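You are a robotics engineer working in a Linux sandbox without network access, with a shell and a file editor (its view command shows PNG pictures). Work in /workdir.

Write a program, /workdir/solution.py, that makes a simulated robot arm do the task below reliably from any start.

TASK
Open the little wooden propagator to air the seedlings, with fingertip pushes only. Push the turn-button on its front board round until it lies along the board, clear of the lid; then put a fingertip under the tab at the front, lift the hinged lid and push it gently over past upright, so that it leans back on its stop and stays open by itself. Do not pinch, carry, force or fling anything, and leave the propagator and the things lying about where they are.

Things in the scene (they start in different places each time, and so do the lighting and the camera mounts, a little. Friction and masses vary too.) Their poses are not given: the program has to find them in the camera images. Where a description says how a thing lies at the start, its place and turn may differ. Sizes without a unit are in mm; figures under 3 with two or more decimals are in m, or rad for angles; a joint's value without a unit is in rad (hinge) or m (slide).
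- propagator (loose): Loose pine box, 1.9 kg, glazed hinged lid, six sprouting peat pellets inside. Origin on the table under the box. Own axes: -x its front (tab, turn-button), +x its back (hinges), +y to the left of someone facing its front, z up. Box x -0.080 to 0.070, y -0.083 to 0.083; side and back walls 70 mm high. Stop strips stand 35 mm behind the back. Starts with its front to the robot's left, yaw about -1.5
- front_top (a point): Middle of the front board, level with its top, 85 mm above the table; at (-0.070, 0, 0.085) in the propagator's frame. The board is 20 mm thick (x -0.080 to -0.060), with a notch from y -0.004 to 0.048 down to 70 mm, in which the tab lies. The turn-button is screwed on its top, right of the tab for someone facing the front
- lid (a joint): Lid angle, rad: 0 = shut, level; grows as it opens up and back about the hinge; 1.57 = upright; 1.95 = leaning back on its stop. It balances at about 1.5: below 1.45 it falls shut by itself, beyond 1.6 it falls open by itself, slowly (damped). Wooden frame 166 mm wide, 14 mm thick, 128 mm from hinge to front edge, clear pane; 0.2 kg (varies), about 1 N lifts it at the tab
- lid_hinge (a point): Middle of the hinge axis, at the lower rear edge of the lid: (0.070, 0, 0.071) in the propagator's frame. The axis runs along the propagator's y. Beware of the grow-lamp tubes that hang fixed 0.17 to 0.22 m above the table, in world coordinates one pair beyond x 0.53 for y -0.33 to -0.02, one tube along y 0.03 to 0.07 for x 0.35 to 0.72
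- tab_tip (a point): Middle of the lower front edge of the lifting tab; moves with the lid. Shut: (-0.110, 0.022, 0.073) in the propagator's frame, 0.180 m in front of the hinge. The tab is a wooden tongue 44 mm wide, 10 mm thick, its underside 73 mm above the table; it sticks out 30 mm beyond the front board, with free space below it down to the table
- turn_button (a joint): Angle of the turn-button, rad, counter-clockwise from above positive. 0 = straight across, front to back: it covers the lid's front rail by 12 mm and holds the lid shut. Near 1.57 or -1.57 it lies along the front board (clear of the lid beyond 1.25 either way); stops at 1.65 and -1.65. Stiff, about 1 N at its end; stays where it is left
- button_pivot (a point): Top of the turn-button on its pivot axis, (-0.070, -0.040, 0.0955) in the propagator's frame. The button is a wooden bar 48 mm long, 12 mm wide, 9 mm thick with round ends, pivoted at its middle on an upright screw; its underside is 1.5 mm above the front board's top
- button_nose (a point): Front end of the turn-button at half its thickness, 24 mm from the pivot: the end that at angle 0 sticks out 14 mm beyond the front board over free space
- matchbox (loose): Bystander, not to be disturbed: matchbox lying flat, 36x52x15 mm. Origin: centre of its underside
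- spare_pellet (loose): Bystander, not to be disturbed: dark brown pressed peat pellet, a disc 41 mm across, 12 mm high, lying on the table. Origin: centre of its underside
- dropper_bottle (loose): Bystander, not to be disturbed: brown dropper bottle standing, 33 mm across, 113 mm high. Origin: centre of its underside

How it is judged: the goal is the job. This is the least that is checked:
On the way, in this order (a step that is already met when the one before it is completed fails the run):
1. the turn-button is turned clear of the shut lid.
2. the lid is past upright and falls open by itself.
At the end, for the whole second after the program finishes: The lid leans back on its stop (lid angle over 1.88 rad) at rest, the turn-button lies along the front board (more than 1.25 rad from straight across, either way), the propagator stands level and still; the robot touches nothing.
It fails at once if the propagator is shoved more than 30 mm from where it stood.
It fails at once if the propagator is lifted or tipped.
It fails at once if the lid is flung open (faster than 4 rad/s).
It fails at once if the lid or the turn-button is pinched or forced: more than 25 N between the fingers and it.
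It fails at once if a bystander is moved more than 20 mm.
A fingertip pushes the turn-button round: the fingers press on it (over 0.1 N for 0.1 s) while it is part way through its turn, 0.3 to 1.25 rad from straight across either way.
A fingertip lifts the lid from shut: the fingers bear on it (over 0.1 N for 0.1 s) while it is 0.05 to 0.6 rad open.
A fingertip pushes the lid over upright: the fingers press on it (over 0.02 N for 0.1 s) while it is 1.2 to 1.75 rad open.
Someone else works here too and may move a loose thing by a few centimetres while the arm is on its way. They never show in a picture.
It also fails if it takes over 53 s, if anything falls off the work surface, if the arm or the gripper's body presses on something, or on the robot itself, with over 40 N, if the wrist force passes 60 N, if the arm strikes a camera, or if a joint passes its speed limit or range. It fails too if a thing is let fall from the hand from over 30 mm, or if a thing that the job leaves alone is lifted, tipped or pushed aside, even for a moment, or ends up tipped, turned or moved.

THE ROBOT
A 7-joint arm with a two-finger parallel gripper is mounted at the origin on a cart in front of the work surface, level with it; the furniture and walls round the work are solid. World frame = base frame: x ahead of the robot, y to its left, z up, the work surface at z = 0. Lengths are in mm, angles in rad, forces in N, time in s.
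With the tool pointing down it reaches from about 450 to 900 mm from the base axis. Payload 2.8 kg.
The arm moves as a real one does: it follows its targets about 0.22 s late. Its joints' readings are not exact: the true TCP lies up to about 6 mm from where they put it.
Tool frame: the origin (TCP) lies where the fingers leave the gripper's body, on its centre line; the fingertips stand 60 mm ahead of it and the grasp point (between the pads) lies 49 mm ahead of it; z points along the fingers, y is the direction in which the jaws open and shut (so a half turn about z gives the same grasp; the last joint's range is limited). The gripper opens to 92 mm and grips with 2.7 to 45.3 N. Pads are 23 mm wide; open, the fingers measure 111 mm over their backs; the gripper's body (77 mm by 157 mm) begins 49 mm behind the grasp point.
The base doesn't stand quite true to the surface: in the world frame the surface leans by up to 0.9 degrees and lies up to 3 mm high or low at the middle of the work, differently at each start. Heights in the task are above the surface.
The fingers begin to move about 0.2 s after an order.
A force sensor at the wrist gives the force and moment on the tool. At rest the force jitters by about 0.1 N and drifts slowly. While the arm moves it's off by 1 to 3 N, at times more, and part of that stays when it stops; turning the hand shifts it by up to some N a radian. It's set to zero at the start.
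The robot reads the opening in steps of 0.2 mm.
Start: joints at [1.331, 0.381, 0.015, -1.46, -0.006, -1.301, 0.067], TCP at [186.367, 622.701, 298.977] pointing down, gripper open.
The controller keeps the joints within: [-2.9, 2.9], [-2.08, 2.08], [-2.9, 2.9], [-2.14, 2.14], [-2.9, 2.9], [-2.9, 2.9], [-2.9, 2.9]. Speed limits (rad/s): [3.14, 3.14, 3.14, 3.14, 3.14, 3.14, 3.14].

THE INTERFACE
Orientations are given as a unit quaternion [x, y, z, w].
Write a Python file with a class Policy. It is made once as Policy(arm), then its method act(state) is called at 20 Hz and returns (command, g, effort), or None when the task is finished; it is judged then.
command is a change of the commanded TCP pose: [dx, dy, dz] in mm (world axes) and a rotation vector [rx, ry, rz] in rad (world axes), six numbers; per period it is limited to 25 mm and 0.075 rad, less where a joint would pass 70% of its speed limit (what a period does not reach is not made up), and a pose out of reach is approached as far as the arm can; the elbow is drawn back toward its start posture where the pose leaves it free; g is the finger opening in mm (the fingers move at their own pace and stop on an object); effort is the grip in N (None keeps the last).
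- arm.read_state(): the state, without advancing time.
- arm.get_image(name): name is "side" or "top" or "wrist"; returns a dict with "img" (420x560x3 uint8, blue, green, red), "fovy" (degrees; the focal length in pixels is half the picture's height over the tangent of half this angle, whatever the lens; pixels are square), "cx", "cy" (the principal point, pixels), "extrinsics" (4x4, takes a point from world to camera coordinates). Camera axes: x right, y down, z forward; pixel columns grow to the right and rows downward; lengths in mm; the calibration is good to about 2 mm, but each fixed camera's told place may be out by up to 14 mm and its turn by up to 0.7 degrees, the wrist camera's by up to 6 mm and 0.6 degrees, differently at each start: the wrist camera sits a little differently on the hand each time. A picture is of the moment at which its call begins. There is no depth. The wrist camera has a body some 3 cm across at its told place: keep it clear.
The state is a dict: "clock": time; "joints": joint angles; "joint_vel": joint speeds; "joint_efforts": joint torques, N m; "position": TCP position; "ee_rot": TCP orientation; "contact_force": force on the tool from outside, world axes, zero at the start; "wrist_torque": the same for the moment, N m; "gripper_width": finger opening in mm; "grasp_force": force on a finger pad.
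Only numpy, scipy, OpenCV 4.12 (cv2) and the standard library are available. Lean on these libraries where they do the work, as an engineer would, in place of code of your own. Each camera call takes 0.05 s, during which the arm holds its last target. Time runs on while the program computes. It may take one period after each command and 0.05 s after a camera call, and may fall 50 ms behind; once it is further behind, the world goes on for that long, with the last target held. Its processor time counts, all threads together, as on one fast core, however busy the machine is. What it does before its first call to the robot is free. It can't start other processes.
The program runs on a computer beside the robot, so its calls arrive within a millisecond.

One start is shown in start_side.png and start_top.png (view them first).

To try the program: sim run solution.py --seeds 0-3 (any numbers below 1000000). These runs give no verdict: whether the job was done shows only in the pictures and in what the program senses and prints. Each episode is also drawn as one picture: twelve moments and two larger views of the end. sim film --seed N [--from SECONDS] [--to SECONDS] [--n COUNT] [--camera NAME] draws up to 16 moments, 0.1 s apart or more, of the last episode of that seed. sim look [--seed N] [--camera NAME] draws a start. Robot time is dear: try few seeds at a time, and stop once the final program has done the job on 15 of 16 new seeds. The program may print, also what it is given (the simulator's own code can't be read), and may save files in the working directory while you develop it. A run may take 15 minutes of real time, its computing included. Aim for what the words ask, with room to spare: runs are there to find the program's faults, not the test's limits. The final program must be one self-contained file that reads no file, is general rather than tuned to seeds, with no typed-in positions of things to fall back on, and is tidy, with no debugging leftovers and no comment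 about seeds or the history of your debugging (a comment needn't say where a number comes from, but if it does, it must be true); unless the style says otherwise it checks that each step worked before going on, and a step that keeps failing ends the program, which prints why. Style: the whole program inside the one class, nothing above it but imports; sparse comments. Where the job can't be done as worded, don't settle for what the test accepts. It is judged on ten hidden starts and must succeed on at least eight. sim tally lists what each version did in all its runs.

View /workdir/start_side.png

View /workdir/start_top.png

```bash
cd /workdir; ls -la; sim --help; nproc; python3 -c "import cv2, scipy, numpy; print(cv2.__version__, scipy.__version__, numpy.__version__)"
```

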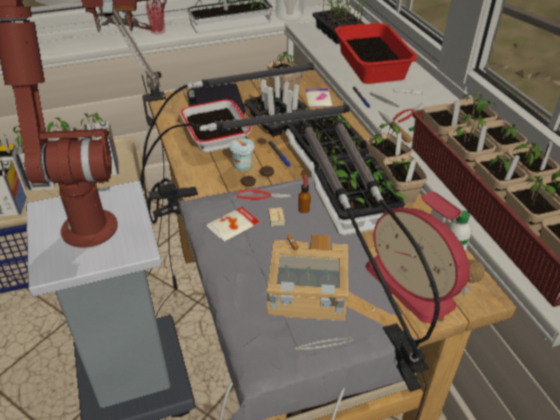

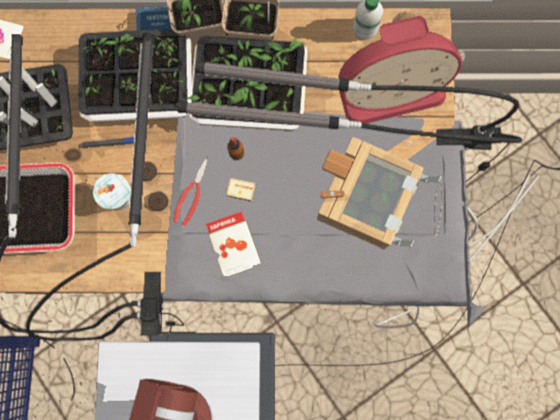

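```text
total 752
drwxr-xr-x  3 agent agent   4096 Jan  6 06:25 .
drwxr-xr-x 23 root  root    4096 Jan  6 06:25 ..
drwxr-xr-x  2 agent agent   4096 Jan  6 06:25 pics
-rw-r--r--  1 agent agent 335397 Jan  1  1970 start_side.png
-rw-r--r--  1 agent agent 419754 Jan  1  1970 start_top.png
usage: sim [-h] {run,look,film,tally} ...

positional arguments:
  {run,look,film,tally}

options:
  -h, --help            show this help message and exit
4
4.12.0 1.16.1 2.3.5
```

```bash
cd /workdir; for c in run look film tally; do sim $c --help; done; ls pics; sim tally
```

```bash
cd /workdir; python3 -c "
import cv2
for n,(x0,y0,x1,y1) in (('top',(280,100,480,280)),('side',(230,190,420,350))):
    im=cv2.imread(f'start_{n}.png'); print(im.shape)
    cv2.imwrite(f'/tmp/z_{n}.png',cv2.resize(im[y0:y1,x0:x1],None,fx=5,fy=5,interpolation=cv2.INTER_CUBIC))
"
```

```text
usage: sim run [-h] [--seeds SEEDS] [--film] program

positional arguments:
  program

options:
  -h, --help     show this help message and exit
  --seeds SEEDS
  --film
usage: sim look [-h] [--seed SEED] [--camera CAMERA]

options:
  -h, --help       show this help message and exit
  --seed SEED
  --camera CAMERA
usage: sim film [-h] [--seed SEED] [--from START] [--to STOP] [--n N]
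                [--camera CAMERA]

options:
  -h, --help       show this help message and exit
  --seed SEED
  --from START
  --to STOP
  --n N
  --camera CAMERA
usage: sim tally [-h] [program]

positional arguments:
  program

options:
  -h, --help  show this help message and exit
no runs yet
```

```text
(420, 560, 3)
(420, 560, 3)
```

View /tmp/z_top.png

View /tmp/z_side.png

```bash
cd /workdir; for s in 1 2 3 4 5 6; do sim look --seed $s --camera top; done; sim look --seed 1 --camera wrist; sim look --seed 1; ls -la pics
```

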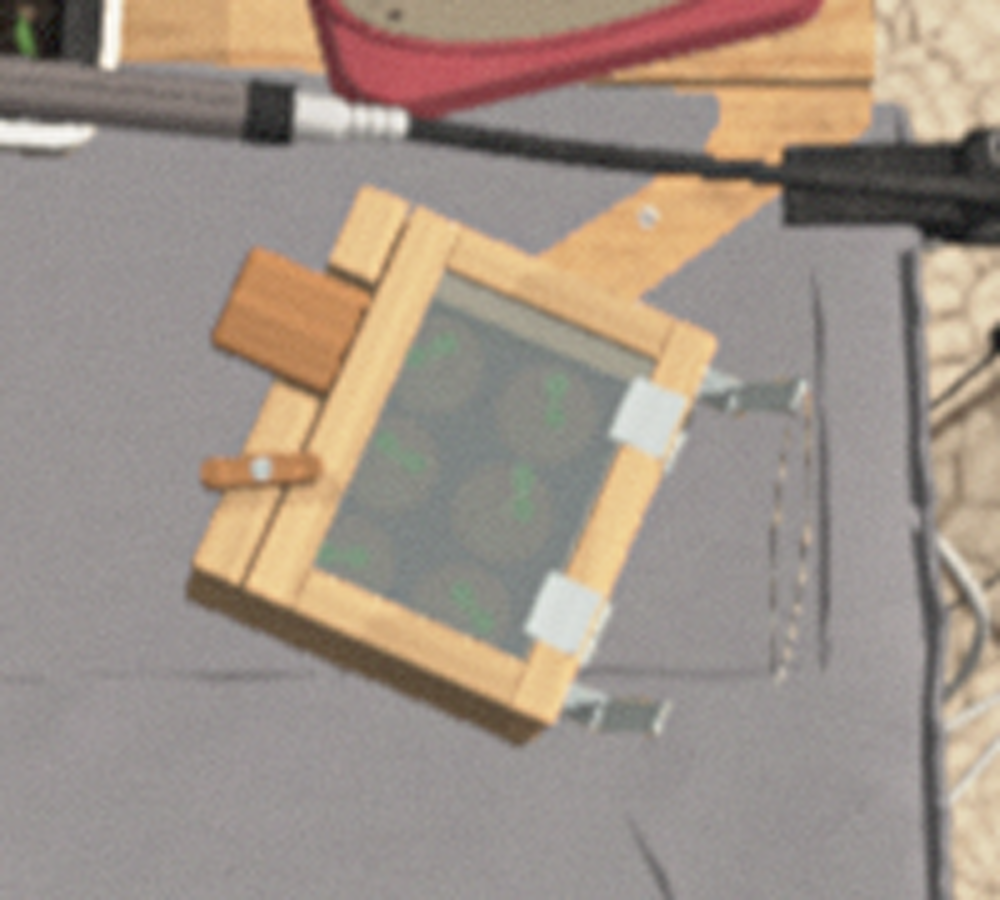

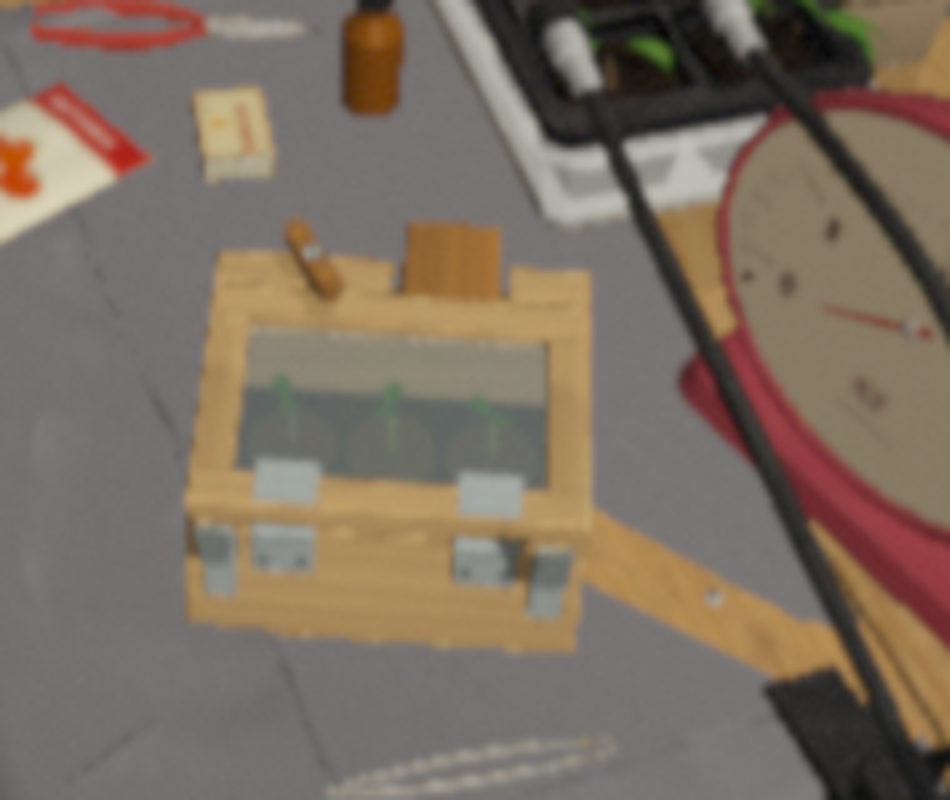

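```text
picture: /workdir/pics/look_1.png
picture: /workdir/pics/look_2.png
picture: /workdir/pics/look_3.png
picture: /workdir/pics/look_4.png
picture: /workdir/pics/look_5.png
picture: /workdir/pics/look_6.png
picture: /workdir/pics/look_7.png
picture: /workdir/pics/look_8.png
total 3236
drwxr-xr-x 2 agent agent   4096 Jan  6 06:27 .
drwxr-xr-x 3 agent agent   4096 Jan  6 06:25 ..
-rw-r--r-- 1 agent agent 416750 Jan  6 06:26 look_1.png
-rw-r--r-- 1 agent agent 418576 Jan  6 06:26 look_2.png
-rw-r--r-- 1 agent agent 417912 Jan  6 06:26 look_3.png
-rw-r--r-- 1 agent agent 416805 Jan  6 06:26 look_4.png
-rw-r--r-- 1 agent agent 416204 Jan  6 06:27 look_5.png
-rw-r--r-- 1 agent agent 413338 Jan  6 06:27 look_6.png
-rw-r--r-- 1 agent agent 448217 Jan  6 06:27 look_7.png
-rw-r--r-- 1 agent agent 342083 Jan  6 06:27 look_8.png
```

```bash
cd /workdir; python3 -c "
import cv2, numpy as np
ims=[cv2.imread(f'pics/look_{i}.png') for i in range(1,9)]
print([i.shape for i in ims])
cv2.imwrite('/tmp/m.png',np.vstack([np.hstack(ims[0:3]),np.hstack(ims[3:6]),np.hstack(ims[6:8]+[ims[0]*0])]))
"
```

View /tmp/m.png

```text
[(420, 560, 3), (420, 560, 3), (420, 560, 3), (420, 560, 3), (420, 560, 3), (420, 560, 3), (420, 560, 3), (420, 560, 3)]
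```

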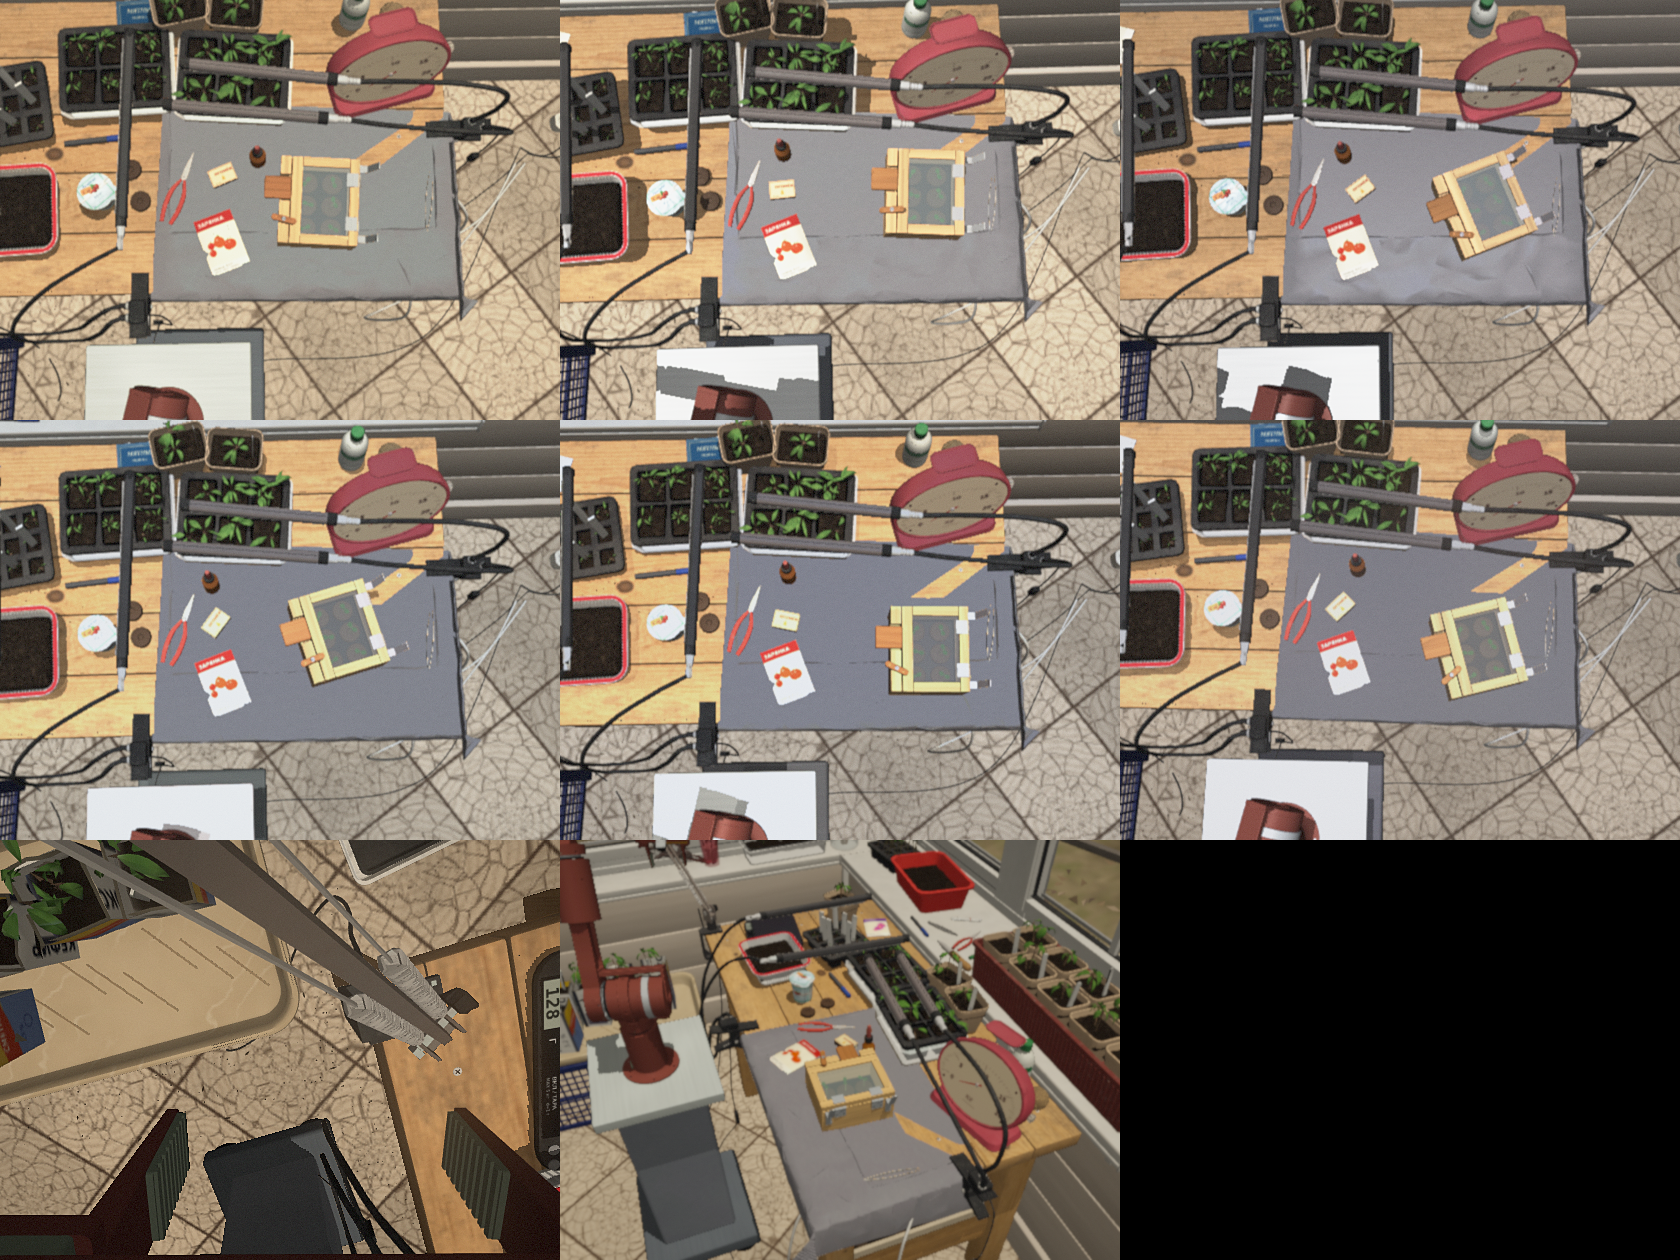

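```bash
mkdir -p /workdir/dev/data; cd /workdir; cat > dev/probe0.py <<'E'
import numpy as np, pickle, time
class Policy:
    def __init__(s, arm):
        s.arm=arm
    def act(s, st):
        np.set_printoptions(precision=3,suppress=True)
        print(st)
        d={n:s.arm.get_image(n) for n in ('top','side','wrist')}
        for n in d: print(n,{k:v for k,v in d[n].items() if k!='img'}, np.linalg.inv(d[n]['extrinsics']))
        d['st']=st
        pickle.dump(d,open('/workdir/dev/data/p0_%d.pkl'%(time.time()*1000),'wb'))
        return None
E
sim run dev/probe0.py --seeds 1; ls dev/data pics
```

```text
seed 1: ran (1.45 s)
  peaks (forces smoothed over 0.04 s; joint_speed as a share of its limit): {'wrist_N': 0.33, 'joint_speed': 0.0}
  printed:
    {'clock': 0.0, 'joints': array([ 1.333,  0.384,  0.018, -1.46 , -0.006, -1.298,  0.069]), 'joint_vel': array([-0.   ,  0.   ,  0.002,  0.001, -0.001,  0.001,  0.   ]), 'joint_efforts': array([ -0.429, -21.046,  -1.172,  12.079,  -0.8  ,   0.002,   0.056]), 'position': array([183.953, 624.432, 297.   ]), 'ee_rot': array([ 0.801,  0.598, -0.   , -0.   ]), 'contact_force': array([0., 0., 0.]), 'wrist_torque': array([ 0.007, -0.015,  0.004]), 'grasp_force': 0.0, 'gripper_width': 91.63199999999999}
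    top {'fovy': 33.64498674794244, 'cx': 274.62934542079034, 'cy': 205.00124062664042, 'extrinsics': array([[  -0.019,   -1.   ,   -0.   , -186.792],
           [  -0.989,    0.019,   -0.144,  406.697],
           [   0.144,   -0.002,   -0.99 , 1326.997],
           [   0.   ,    0.   ,    0.   ,    1.   ]])} [[  -0.019   -0.989    0.144  207.594]
     [  -1.       0.019   -0.002 -191.366]
     [  -0.      -0.144   -0.99  1371.677]
     [   0.       0.       0.       1.   ]]
    side {'fovy': 40.66635761973456, 'cx': 276.64177685201355, 'cy': 218.94112845795505, 'extrinsics': array([[   0.935,   -0.354,   -0.022, -469.779],
           [  -0.257,   -0.632,   -0.731,    9.546],
           [   0.245,    0.689,   -0.682, 1417.189],
           [   0.   ,    0.   ,    0.   ,    1.   ]])} [[    0.935    -0.257     0.245    94.484]
     [   -0.354    -0.632     0.689 -1136.953]
     [   -0.022    -0.731    -0.682   963.13 ]
     [    0.        0.        0.        1.   ]]
    wrist {'fovy': 51.02006131619992, 'cx': 281.52002712991117, 'cy': 203.43021996395362, 'extrinsics': array([[  0.959,  -0.283,  -0.001,  15.716],
           [ -0.271,  -0.919,   0.286, 586.09 ],
           [ -0.082,  -0.274,  -0.958, 571.791],
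           [  0.   ,   0.   ,   0.   ,   1.   ]])} [[  0.959  -0.271  -0.082 190.366]
     [ -0.283  -0.919  -0.274 699.677]
     [ -0.001   0.286  -0.958 380.665]
     [  0.      0.      0.      1.   ]]
1 run
dev/data:
p0_1799216859082.pkl

pics:
look_1.png
look_2.png
look_3.png
look_4.png
look_5.png
look_6.png
look_7.png
look_8.png
```

```bash
cd /workdir; cat > dev/g.py <<'E'
import numpy as np,pickle,glob,cv2
d=pickle.load(open(glob.glob('dev/data/p0_*')[0],'rb'))
def bp(c,u,v,z):
    f=210/np.tan(np.radians(c['fovy'])/2);T=np.linalg.inv(c['extrinsics'])
    r=T[:3,:3]@[(u-c['cx'])/f,(v-c['cy'])/f,1];return T[:3,3]+r*(z-T[2,3])/r[2]
np.set_printoptions(precision=0,suppress=True)
for n,u,v,z in [('tab',265,186,83),('btn',284,218,95),('c1',282,156,85),('c2',277,241,85),('c3',358,243,85),('bottle',257,158,40),('match',221,175,15),('tubeend',120,245,200),('tube2',165,105,200),('tube2b',340,118,200),('clamp',140,300,50),('clamp2',460,130,50),('scale',335,110,50),('scale',420,100,50),('pellet',141,199,12)]:
    print(n,bp(d['top'],u,v,z))
cv2.imwrite('/tmp/a.png',cv2.resize(d['top']['img'],None,fx=3,fy=3,interpolation=cv2.INTER_CUBIC))
E
python3 dev/g.py; time (for s in $(seq 10 29); do sim look --seed $s --camera top >/dev/null; done); ls pics
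```

```text
tab [ 432. -177.   83.]
btn [ 369. -211.   95.]
c1 [ 488. -210.   85.]
c2 [ 327. -197.   85.]
c3 [ 321. -348.   85.]
bottle [ 495. -162.   40.]
match [467. -89.  15.]
tubeend [315.  69. 200.]
tube2 [558.  -6. 200.]
tube2b [ 529. -310.  200.]
clamp [224.  63.  50.]
clamp2 [ 541. -559.   50.]
scale [ 586. -316.   50.]
scale [ 603. -484.   50.]
pellet [423.  70.  12.]
look_1.png
look_10.png
look_11.png
look_12.png
look_13.png
look_14.png
look_15.png
look_16.png
look_17.png
look_18.png
look_19.png
look_2.png
look_20.png
look_21.png
look_22.png
look_23.png
look_24.png
look_25.png
look_26.png
look_27.png
look_28.png
look_3.png
look_4.png
look_5.png
look_6.png
look_7.png
look_8.png
look_9.png

real	1m38.145s
user	0m1.140s
sys	0m0.390s
```

```bash
cd /workdir; python3 -c "
import cv2, numpy as np
ims=[cv2.imread(f'pics/look_{i}.png')[90:310,130:480].copy() for i in range(9,29)]
for i,m in enumerate(ims): cv2.putText(m,str(10+i),(5,20),0,0.7,(0,0,255),2)
cv2.imwrite('/tmp/m.png',np.vstack([np.hstack(ims[i:i+4]) for i in range(0,20,4)]))
"
```

View /tmp/m.png

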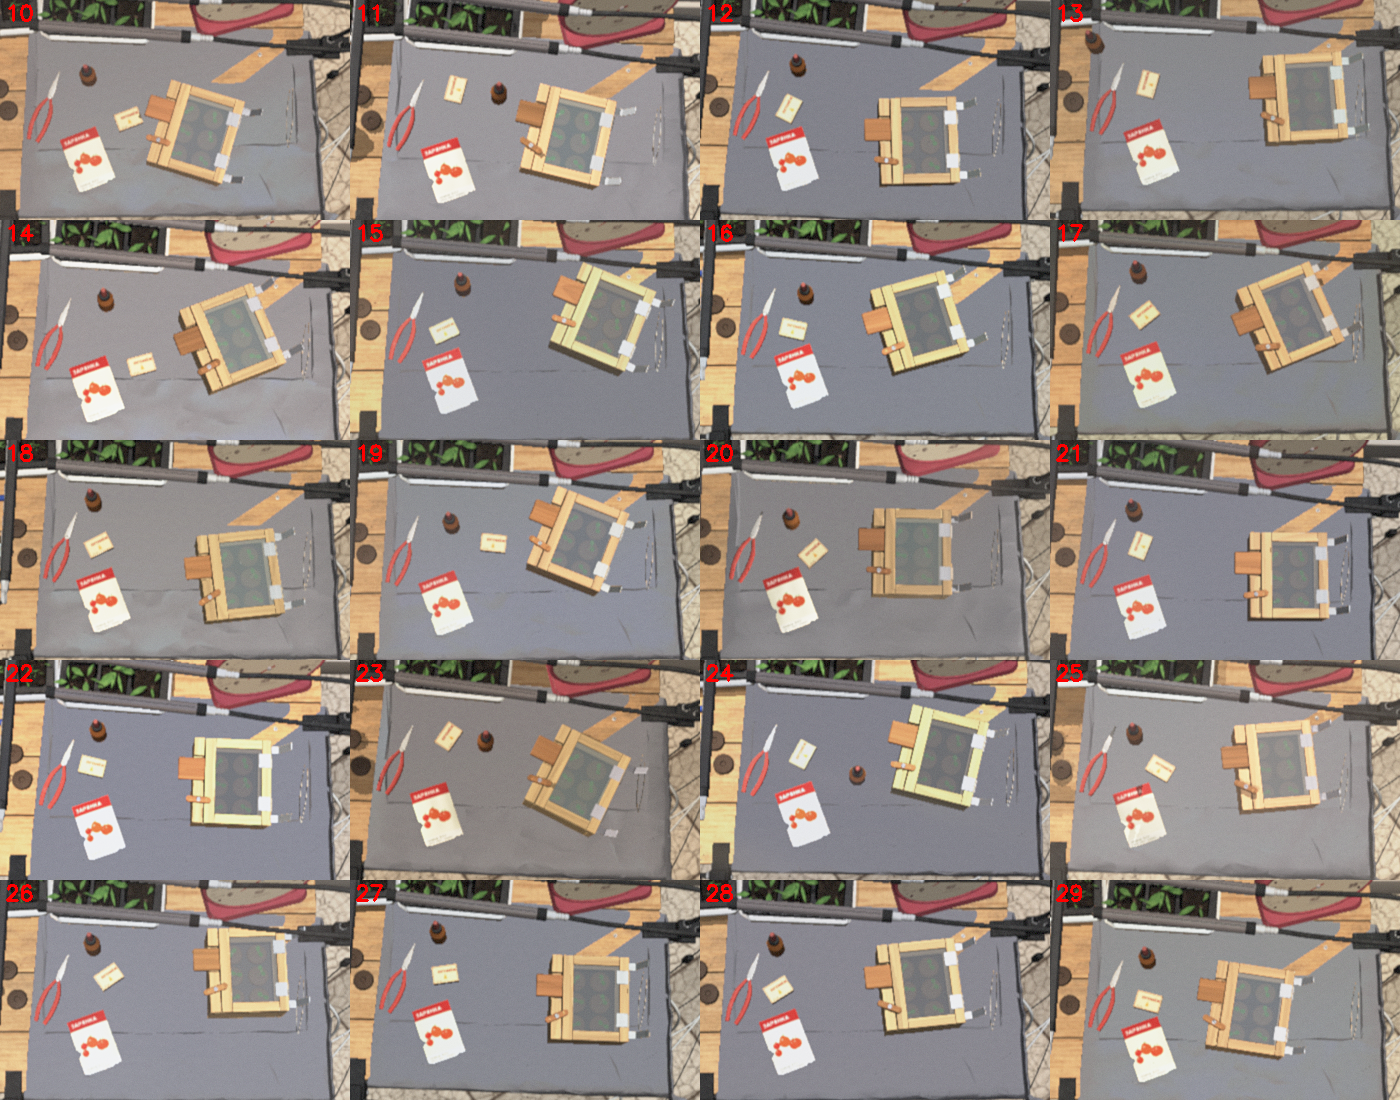

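```bash
cd /workdir; cat > dev/probe1.py <<'E'
import numpy as np, pickle, time
from scipy.spatial.transform import Rotation as R
class Policy:
    def __init__(s, arm):
        s.arm=arm; s.gen=None; s.log=[]; s.pics=[]; s.g=92
    def act(s, st):
        s.st=st
        if s.gen is None:
            s.p=st['position'].copy(); s.R=R.from_quat(st['ee_rot']); s.gen=s.run()
        s.log.append((st,s.p.copy(),s.R.as_quat()))
        try: c=next(s.gen)
        except StopIteration:
            pickle.dump((s.log,s.pics),open('/workdir/dev/data/p1_%d.pkl'%(time.time()*1000),'wb')); return None
        return c,s.g,10
    def move(s,p,Rn,T):
        n=int(T*20); p0=s.p.copy(); R0=s.R; rv=(Rn*R0.inv()).as_rotvec()
        for i in range(1,n+1):
            u=i/n; u=u*u*(3-2*u)
            pn=p0+(np.array(p)-p0)*u; r=R.from_rotvec(rv*u)*R0
            c=np.r_[pn-s.p,(r*s.R.inv()).as_rotvec()]; s.p=pn; s.R=r
            yield c
    def wait(s,T):
        for i in range(int(T*20)): yield np.zeros(6)
    def snap(s):
        yield from s.wait(0.6)
        s.pics.append((s.arm.read_state(),{n:s.arm.get_image(n) for n in ('wrist','top','side')}))
        print(np.round(s.st['position']-s.p,1),np.round(s.st['joints'],2),np.round(s.st['contact_force'],2))
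    def run(s):
        dn=lambda y,t=(0,0,0): R.from_rotvec(t)*R.from_euler('z',y)*R.from_euler('x',np.pi)
        yield from s.snap()
        yield from s.move([220,600,400],dn(1.28),1)
        yield from s.move([520,250,400],dn(1.28),1.5)
        yield from s.move([480,-200,380],dn(1.57),2)
        yield from s.snap()
        yield from s.move([430,-230,300],dn(1.57),1)
        yield from s.snap()
        s.g=0
        yield from s.move([400,-230,230],dn(1.57),1)
        yield from s.snap()
        yield from s.move([400,-230,300],dn(1.57,(-.6,0,0)),1.5)
        yield from s.snap()
        yield from s.move([420,-280,300],dn(0,(0,.4,0)),2)
        yield from s.snap()
        s.g=92
        yield from s.move([420,-330,300],dn(-1.3,(0,0,0)),2)
        yield from s.snap()
        yield from s.move([330,-230,260],dn(-1.3,(0,0,0)),1.5)
        yield from s.snap()
E
sim run dev/probe1.py --seeds 11; ls dev/data pics
```

```text
seed 11: stopped at 1.63 s: the arm or the gripper's body pressed on something with over 40 N (gripper body/arm wrist3 on desk_lamp_c0) (1.63 s)
  peaks (forces smoothed over 0.04 s; joint_speed as a share of its limit): {'wrist_N': 41.68, 'joint_speed': 0.22}
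  printed:
    [0.  0.  0.1] [ 1.33  0.38  0.02 -1.46 -0.   -1.3   0.07] [ 0.11 -0.05  0.15]
seed 11 drawn, picture: /workdir/pics/film_2_11.png
1 run
dev/data:
p0_1799216859082.pkl

pics:
film_2_11.png
look_1.png
look_10.png
look_11.png
look_12.png
look_13.png
look_14.png
look_15.png
look_16.png
look_17.png
look_18.png
look_19.png
look_2.png
look_20.png
look_21.png
look_22.png
look_23.png
look_24.png
look_25.png
look_26.png
look_27.png
look_28.png
look_3.png
look_4.png
look_5.png
look_6.png
look_7.png
look_8.png
look_9.png
```

View /workdir/pics/film_2_11.png

```bash
cd /workdir; python3 -c "
import cv2, numpy as np,pickle,glob
d=pickle.load(open(glob.glob('dev/data/p0_*')[0],'rb'))
a=cv2.resize(d['side']['img'][0:160,0:260],None,fx=4,fy=4,interpolation=cv2.INTER_CUBIC)
b=cv2.resize(d['wrist']['img'],(1040,780),interpolation=cv2.INTER_CUBIC)
cv2.imwrite('/tmp/m.png',np.vstack([a,b]))
"
```

View /tmp/m.png

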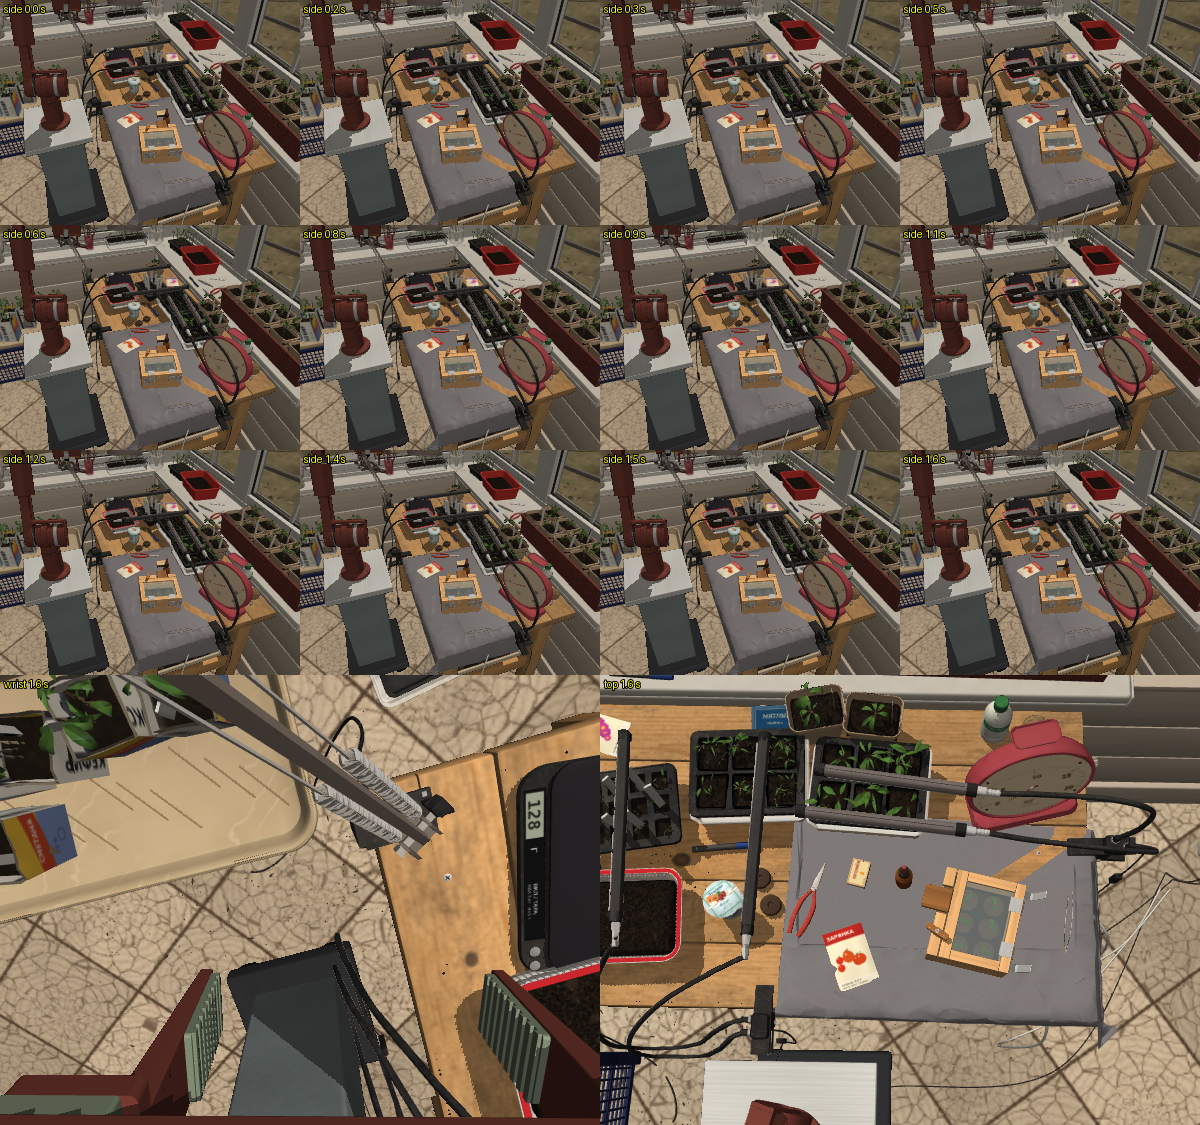

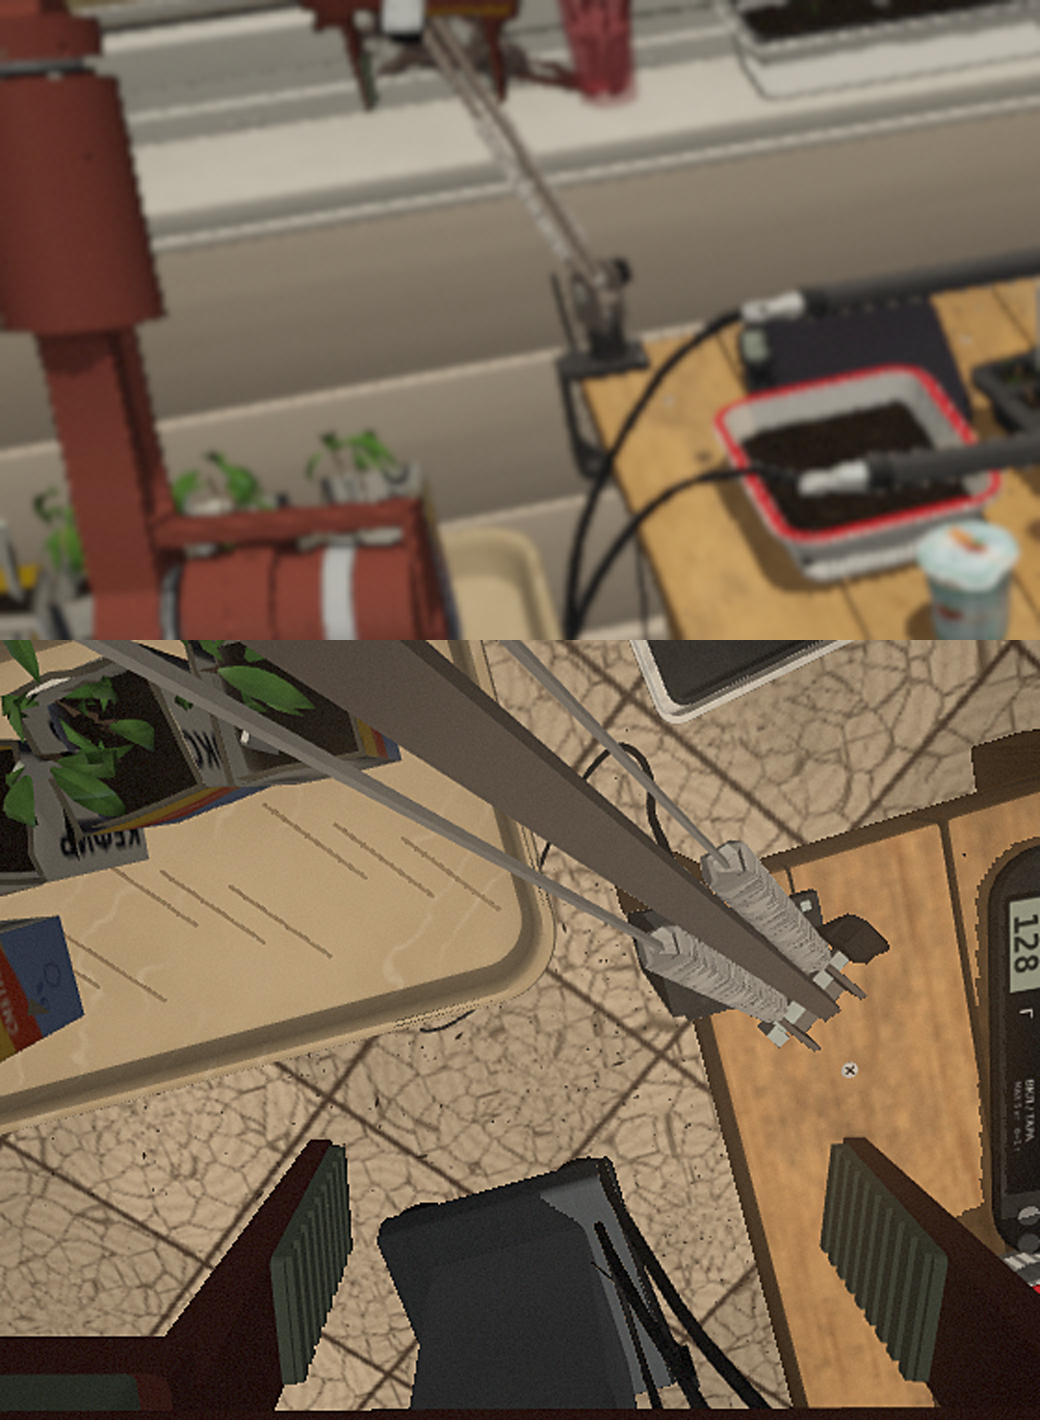

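```bash
cd /workdir; python3 - <<'E'
s=open('dev/probe1.py').read()
i=s.index("        yield from s.snap()\n        yield from s.move([220")
j=s.index("        yield from s.move([480,-200")
s=s[:i]+"""        yield from s.move([130,480,300],dn(1.28),1.2)
        yield from s.snap()
        yield from s.move([120,470,400],dn(1.28,(.9,-.3,0)),1.5) if False else s.move([140,500,340],dn(1.28),0.7)
        yield from s.move([250,430,340],dn(1.1),0.8)
        yield from s.move([400,300,340],dn(1.1),0.8)
        yield from s.move([480,100,360],dn(1.3),1.0)
        yield from s.move([480,150,480],dn(1.75,(1.3,.25,0)),2.0)
        yield from s.snap()
        yield from s.move([480,50,400],dn(1.57),2.0)
"""+s[j:]
s=s.replace("s.move([120,470,400],dn(1.28,(.9,-.3,0)),1.5) if False else ","")
s=s.replace("        try: c=next(s.gen)\n","        try:\n            if np.linalg.norm(st['contact_force'])>12: print('force',st); raise StopIteration\n            c=next(s.gen)\n")
open('dev/probe1.py','w').write(s)
E
sim run dev/probe1.py --seeds 11; ls dev/data
```

```text
seed 11: ran (3.99 s)
  peaks (forces smoothed over 0.04 s; joint_speed as a share of its limit): {'wrist_N': 43.95, 'joint_speed': 0.77}
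  printed:
    [1.5 0.5 0.2] [ 1.43  0.09 -0.04 -1.82 -0.   -1.23  0.11] [-0.07 -0.2   0.21]
    force {'clock': 3.95, 'joints': array([ 1.20327315,  0.07319359, -0.2005475 , -1.75541745,  0.02238432,
           -1.3205105 , -0.12253721]), 'joint_vel': array([-0.20189616, -0.04606812,  0.06143071, -0.10152443,  0.29791637,
            0.01428545, -0.04666988]), 'joint_efforts': array([-16.45860039,  -9.47916822, -15.46355768,   8.5982388 ,
            -3.77396422,   1.91164221,   0.02163105]), 'position': array([291.95959552, 392.61892597, 340.09339827]), 'ee_rot': array([ 0.84721095,  0.53123622, -0.00423901, -0.00192797]), 'contact_force': array([-30.50584163,   4.70035907,   4.9726287 ]), 'wrist_torque': array([0.0546317 , 1.35744709, 0.14060578]), 'grasp_force': 0.0, 'gripper_width': 91.63199999999999}
seed 11 drawn, picture: /workdir/pics/film_3_11.png
1 run
p0_1799216859082.pkl
p1_1799217189868.pkl
```

View /workdir/pics/film_3_11.png

```bash
cd /workdir; python3 -c "
import cv2, numpy as np,pickle,glob
np.set_printoptions(precision=2,suppress=True,linewidth=200)
log,pics=pickle.load(open(glob.glob('dev/data/p1_*')[0],'rb'))
for st,p,q in log[-14:]: print(st['clock'],st['position'],p,st['contact_force'],st['wrist_torque'],st['joint_efforts'])
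d=pics[0][1]
cv2.imwrite('/tmp/m.png',cv2.resize(np.hstack([d['side']['img'],d['wrist']['img']]),None,fx=1.7,fy=1.7,interpolation=cv2.INTER_CUBIC))
"
```

View /tmp/m.png

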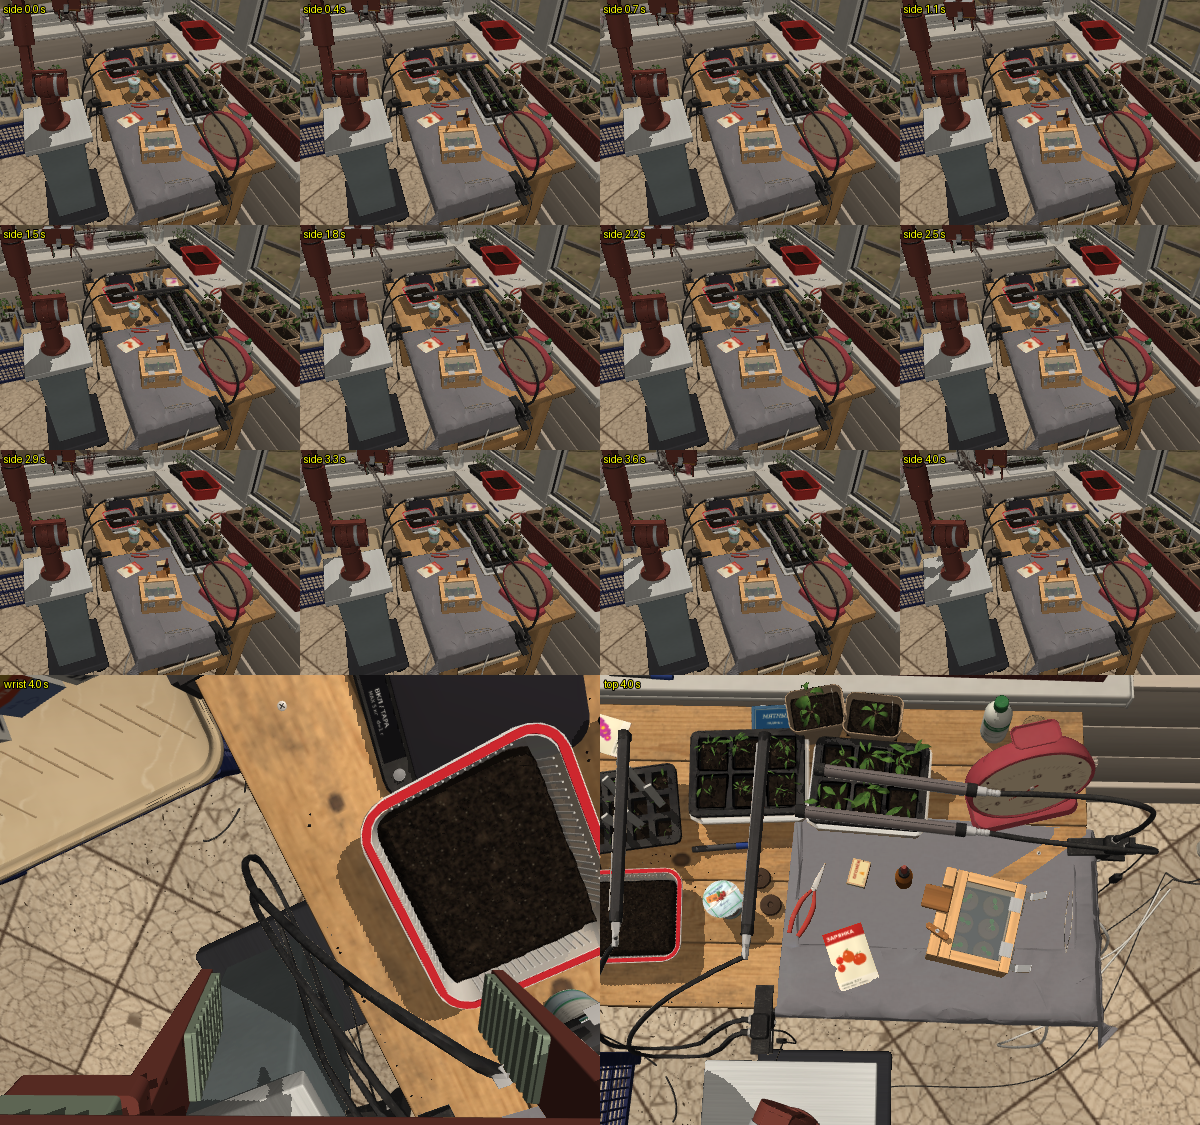

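```text
3.3 [205.44 459.88 340.51] [239.85 436.46 340.  ] [-0.35 -0.05 -0.49] [ 0.   -0.01  0.01] [ -1.18 -15.24  -1.46   8.15   0.     0.18  -0.08]
3.35 [215.09 453.64 340.51] [245.27 433.01 340.  ] [-0.83 -0.01  0.1 ] [-0.03 -0.    0.01] [ -1.17 -15.18  -1.43   8.18  -0.03   0.25  -0.01]
3.4 [224.75 447.52 340.47] [248.76 430.79 340.  ] [ 0.08  0.61 -0.34] [ 0.01 -0.03  0.  ] [ -0.66 -15.78  -1.16   7.94   0.07   0.17  -0.08]
3.45 [233.71 441.42 340.49] [250. 430. 340.] [ 1.48 -0.84  0.55] [-0.05 -0.11  0.  ] [  0.66 -14.63   0.38   8.23   0.02   0.36  -0.09]
3.5 [239.56 436.97 340.51] [251.68 428.54 340.  ] [ 0.11 -0.49  0.68] [-0.02 -0.04  0.01] [ -0.37 -14.81  -0.72   8.19   0.13   0.24  -0.07]
3.55 [243.47 433.96 340.41] [256.45 424.41 340.  ] [-0.66 -0.36  0.89] [-0.03 -0.   -0.01] [ -0.71 -15.19  -1.07   8.2    0.06   0.27  -0.04]
3.6 [246.85 431.82 340.37] [263.84 418.   340.  ] [-0.33 -0.41  0.22] [-0.   -0.01 -0.03] [ -0.89 -15.19  -1.14   8.13  -0.     0.2    0.02]
3.65 [249.75 430.18 340.29] [273.44 409.69 340.  ] [-0.36  0.31  0.37] [-0.02 -0.02 -0.  ] [ -0.94 -15.13  -1.18   8.19   0.     0.3    0.02]
3.7 [252.33 428.22 340.19] [284.79 399.85 340.  ] [-0.95  0.96  0.1 ] [ 0.02  0.   -0.02] [ -2.33 -15.51  -2.4    8.14  -0.02   0.04  -0.04]
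3.75 [257.57 423.82 340.21] [297.46 388.87 340.  ] [-1.21  1.35 -0.29] [0.06 0.06 0.01] [ -2.57 -15.43  -2.86   7.96  -0.39   0.14  -0.09]
3.8 [265.8  417.07 340.23] [311.01 377.12 340.  ] [-0.98  0.49 -1.03] [0.02 0.02 0.02] [ -1.82 -14.88  -2.16   8.1   -0.19   0.24   0.  ]
3.85 [275.3  409.31 340.29] [325. 365. 340.] [-0.03  0.71 -0.12] [0.04 0.02 0.01] [ -1.85 -14.68  -2.21   8.07  -0.15   0.16  -0.11]
3.9 [286.1  400.45 340.32] [338.99 352.88 340.  ] [-0.18  0.67 -1.13] [ 0.02  0.02 -0.01] [ -1.79 -14.54  -2.1    8.    -0.17   0.19  -0.09]
3.95 [291.96 392.62 340.09] [352.54 341.13 340.  ] [-30.51   4.7    4.97] [0.05 1.36 0.14] [-16.46  -9.48 -15.46   8.6   -3.77   1.91   0.02]
```

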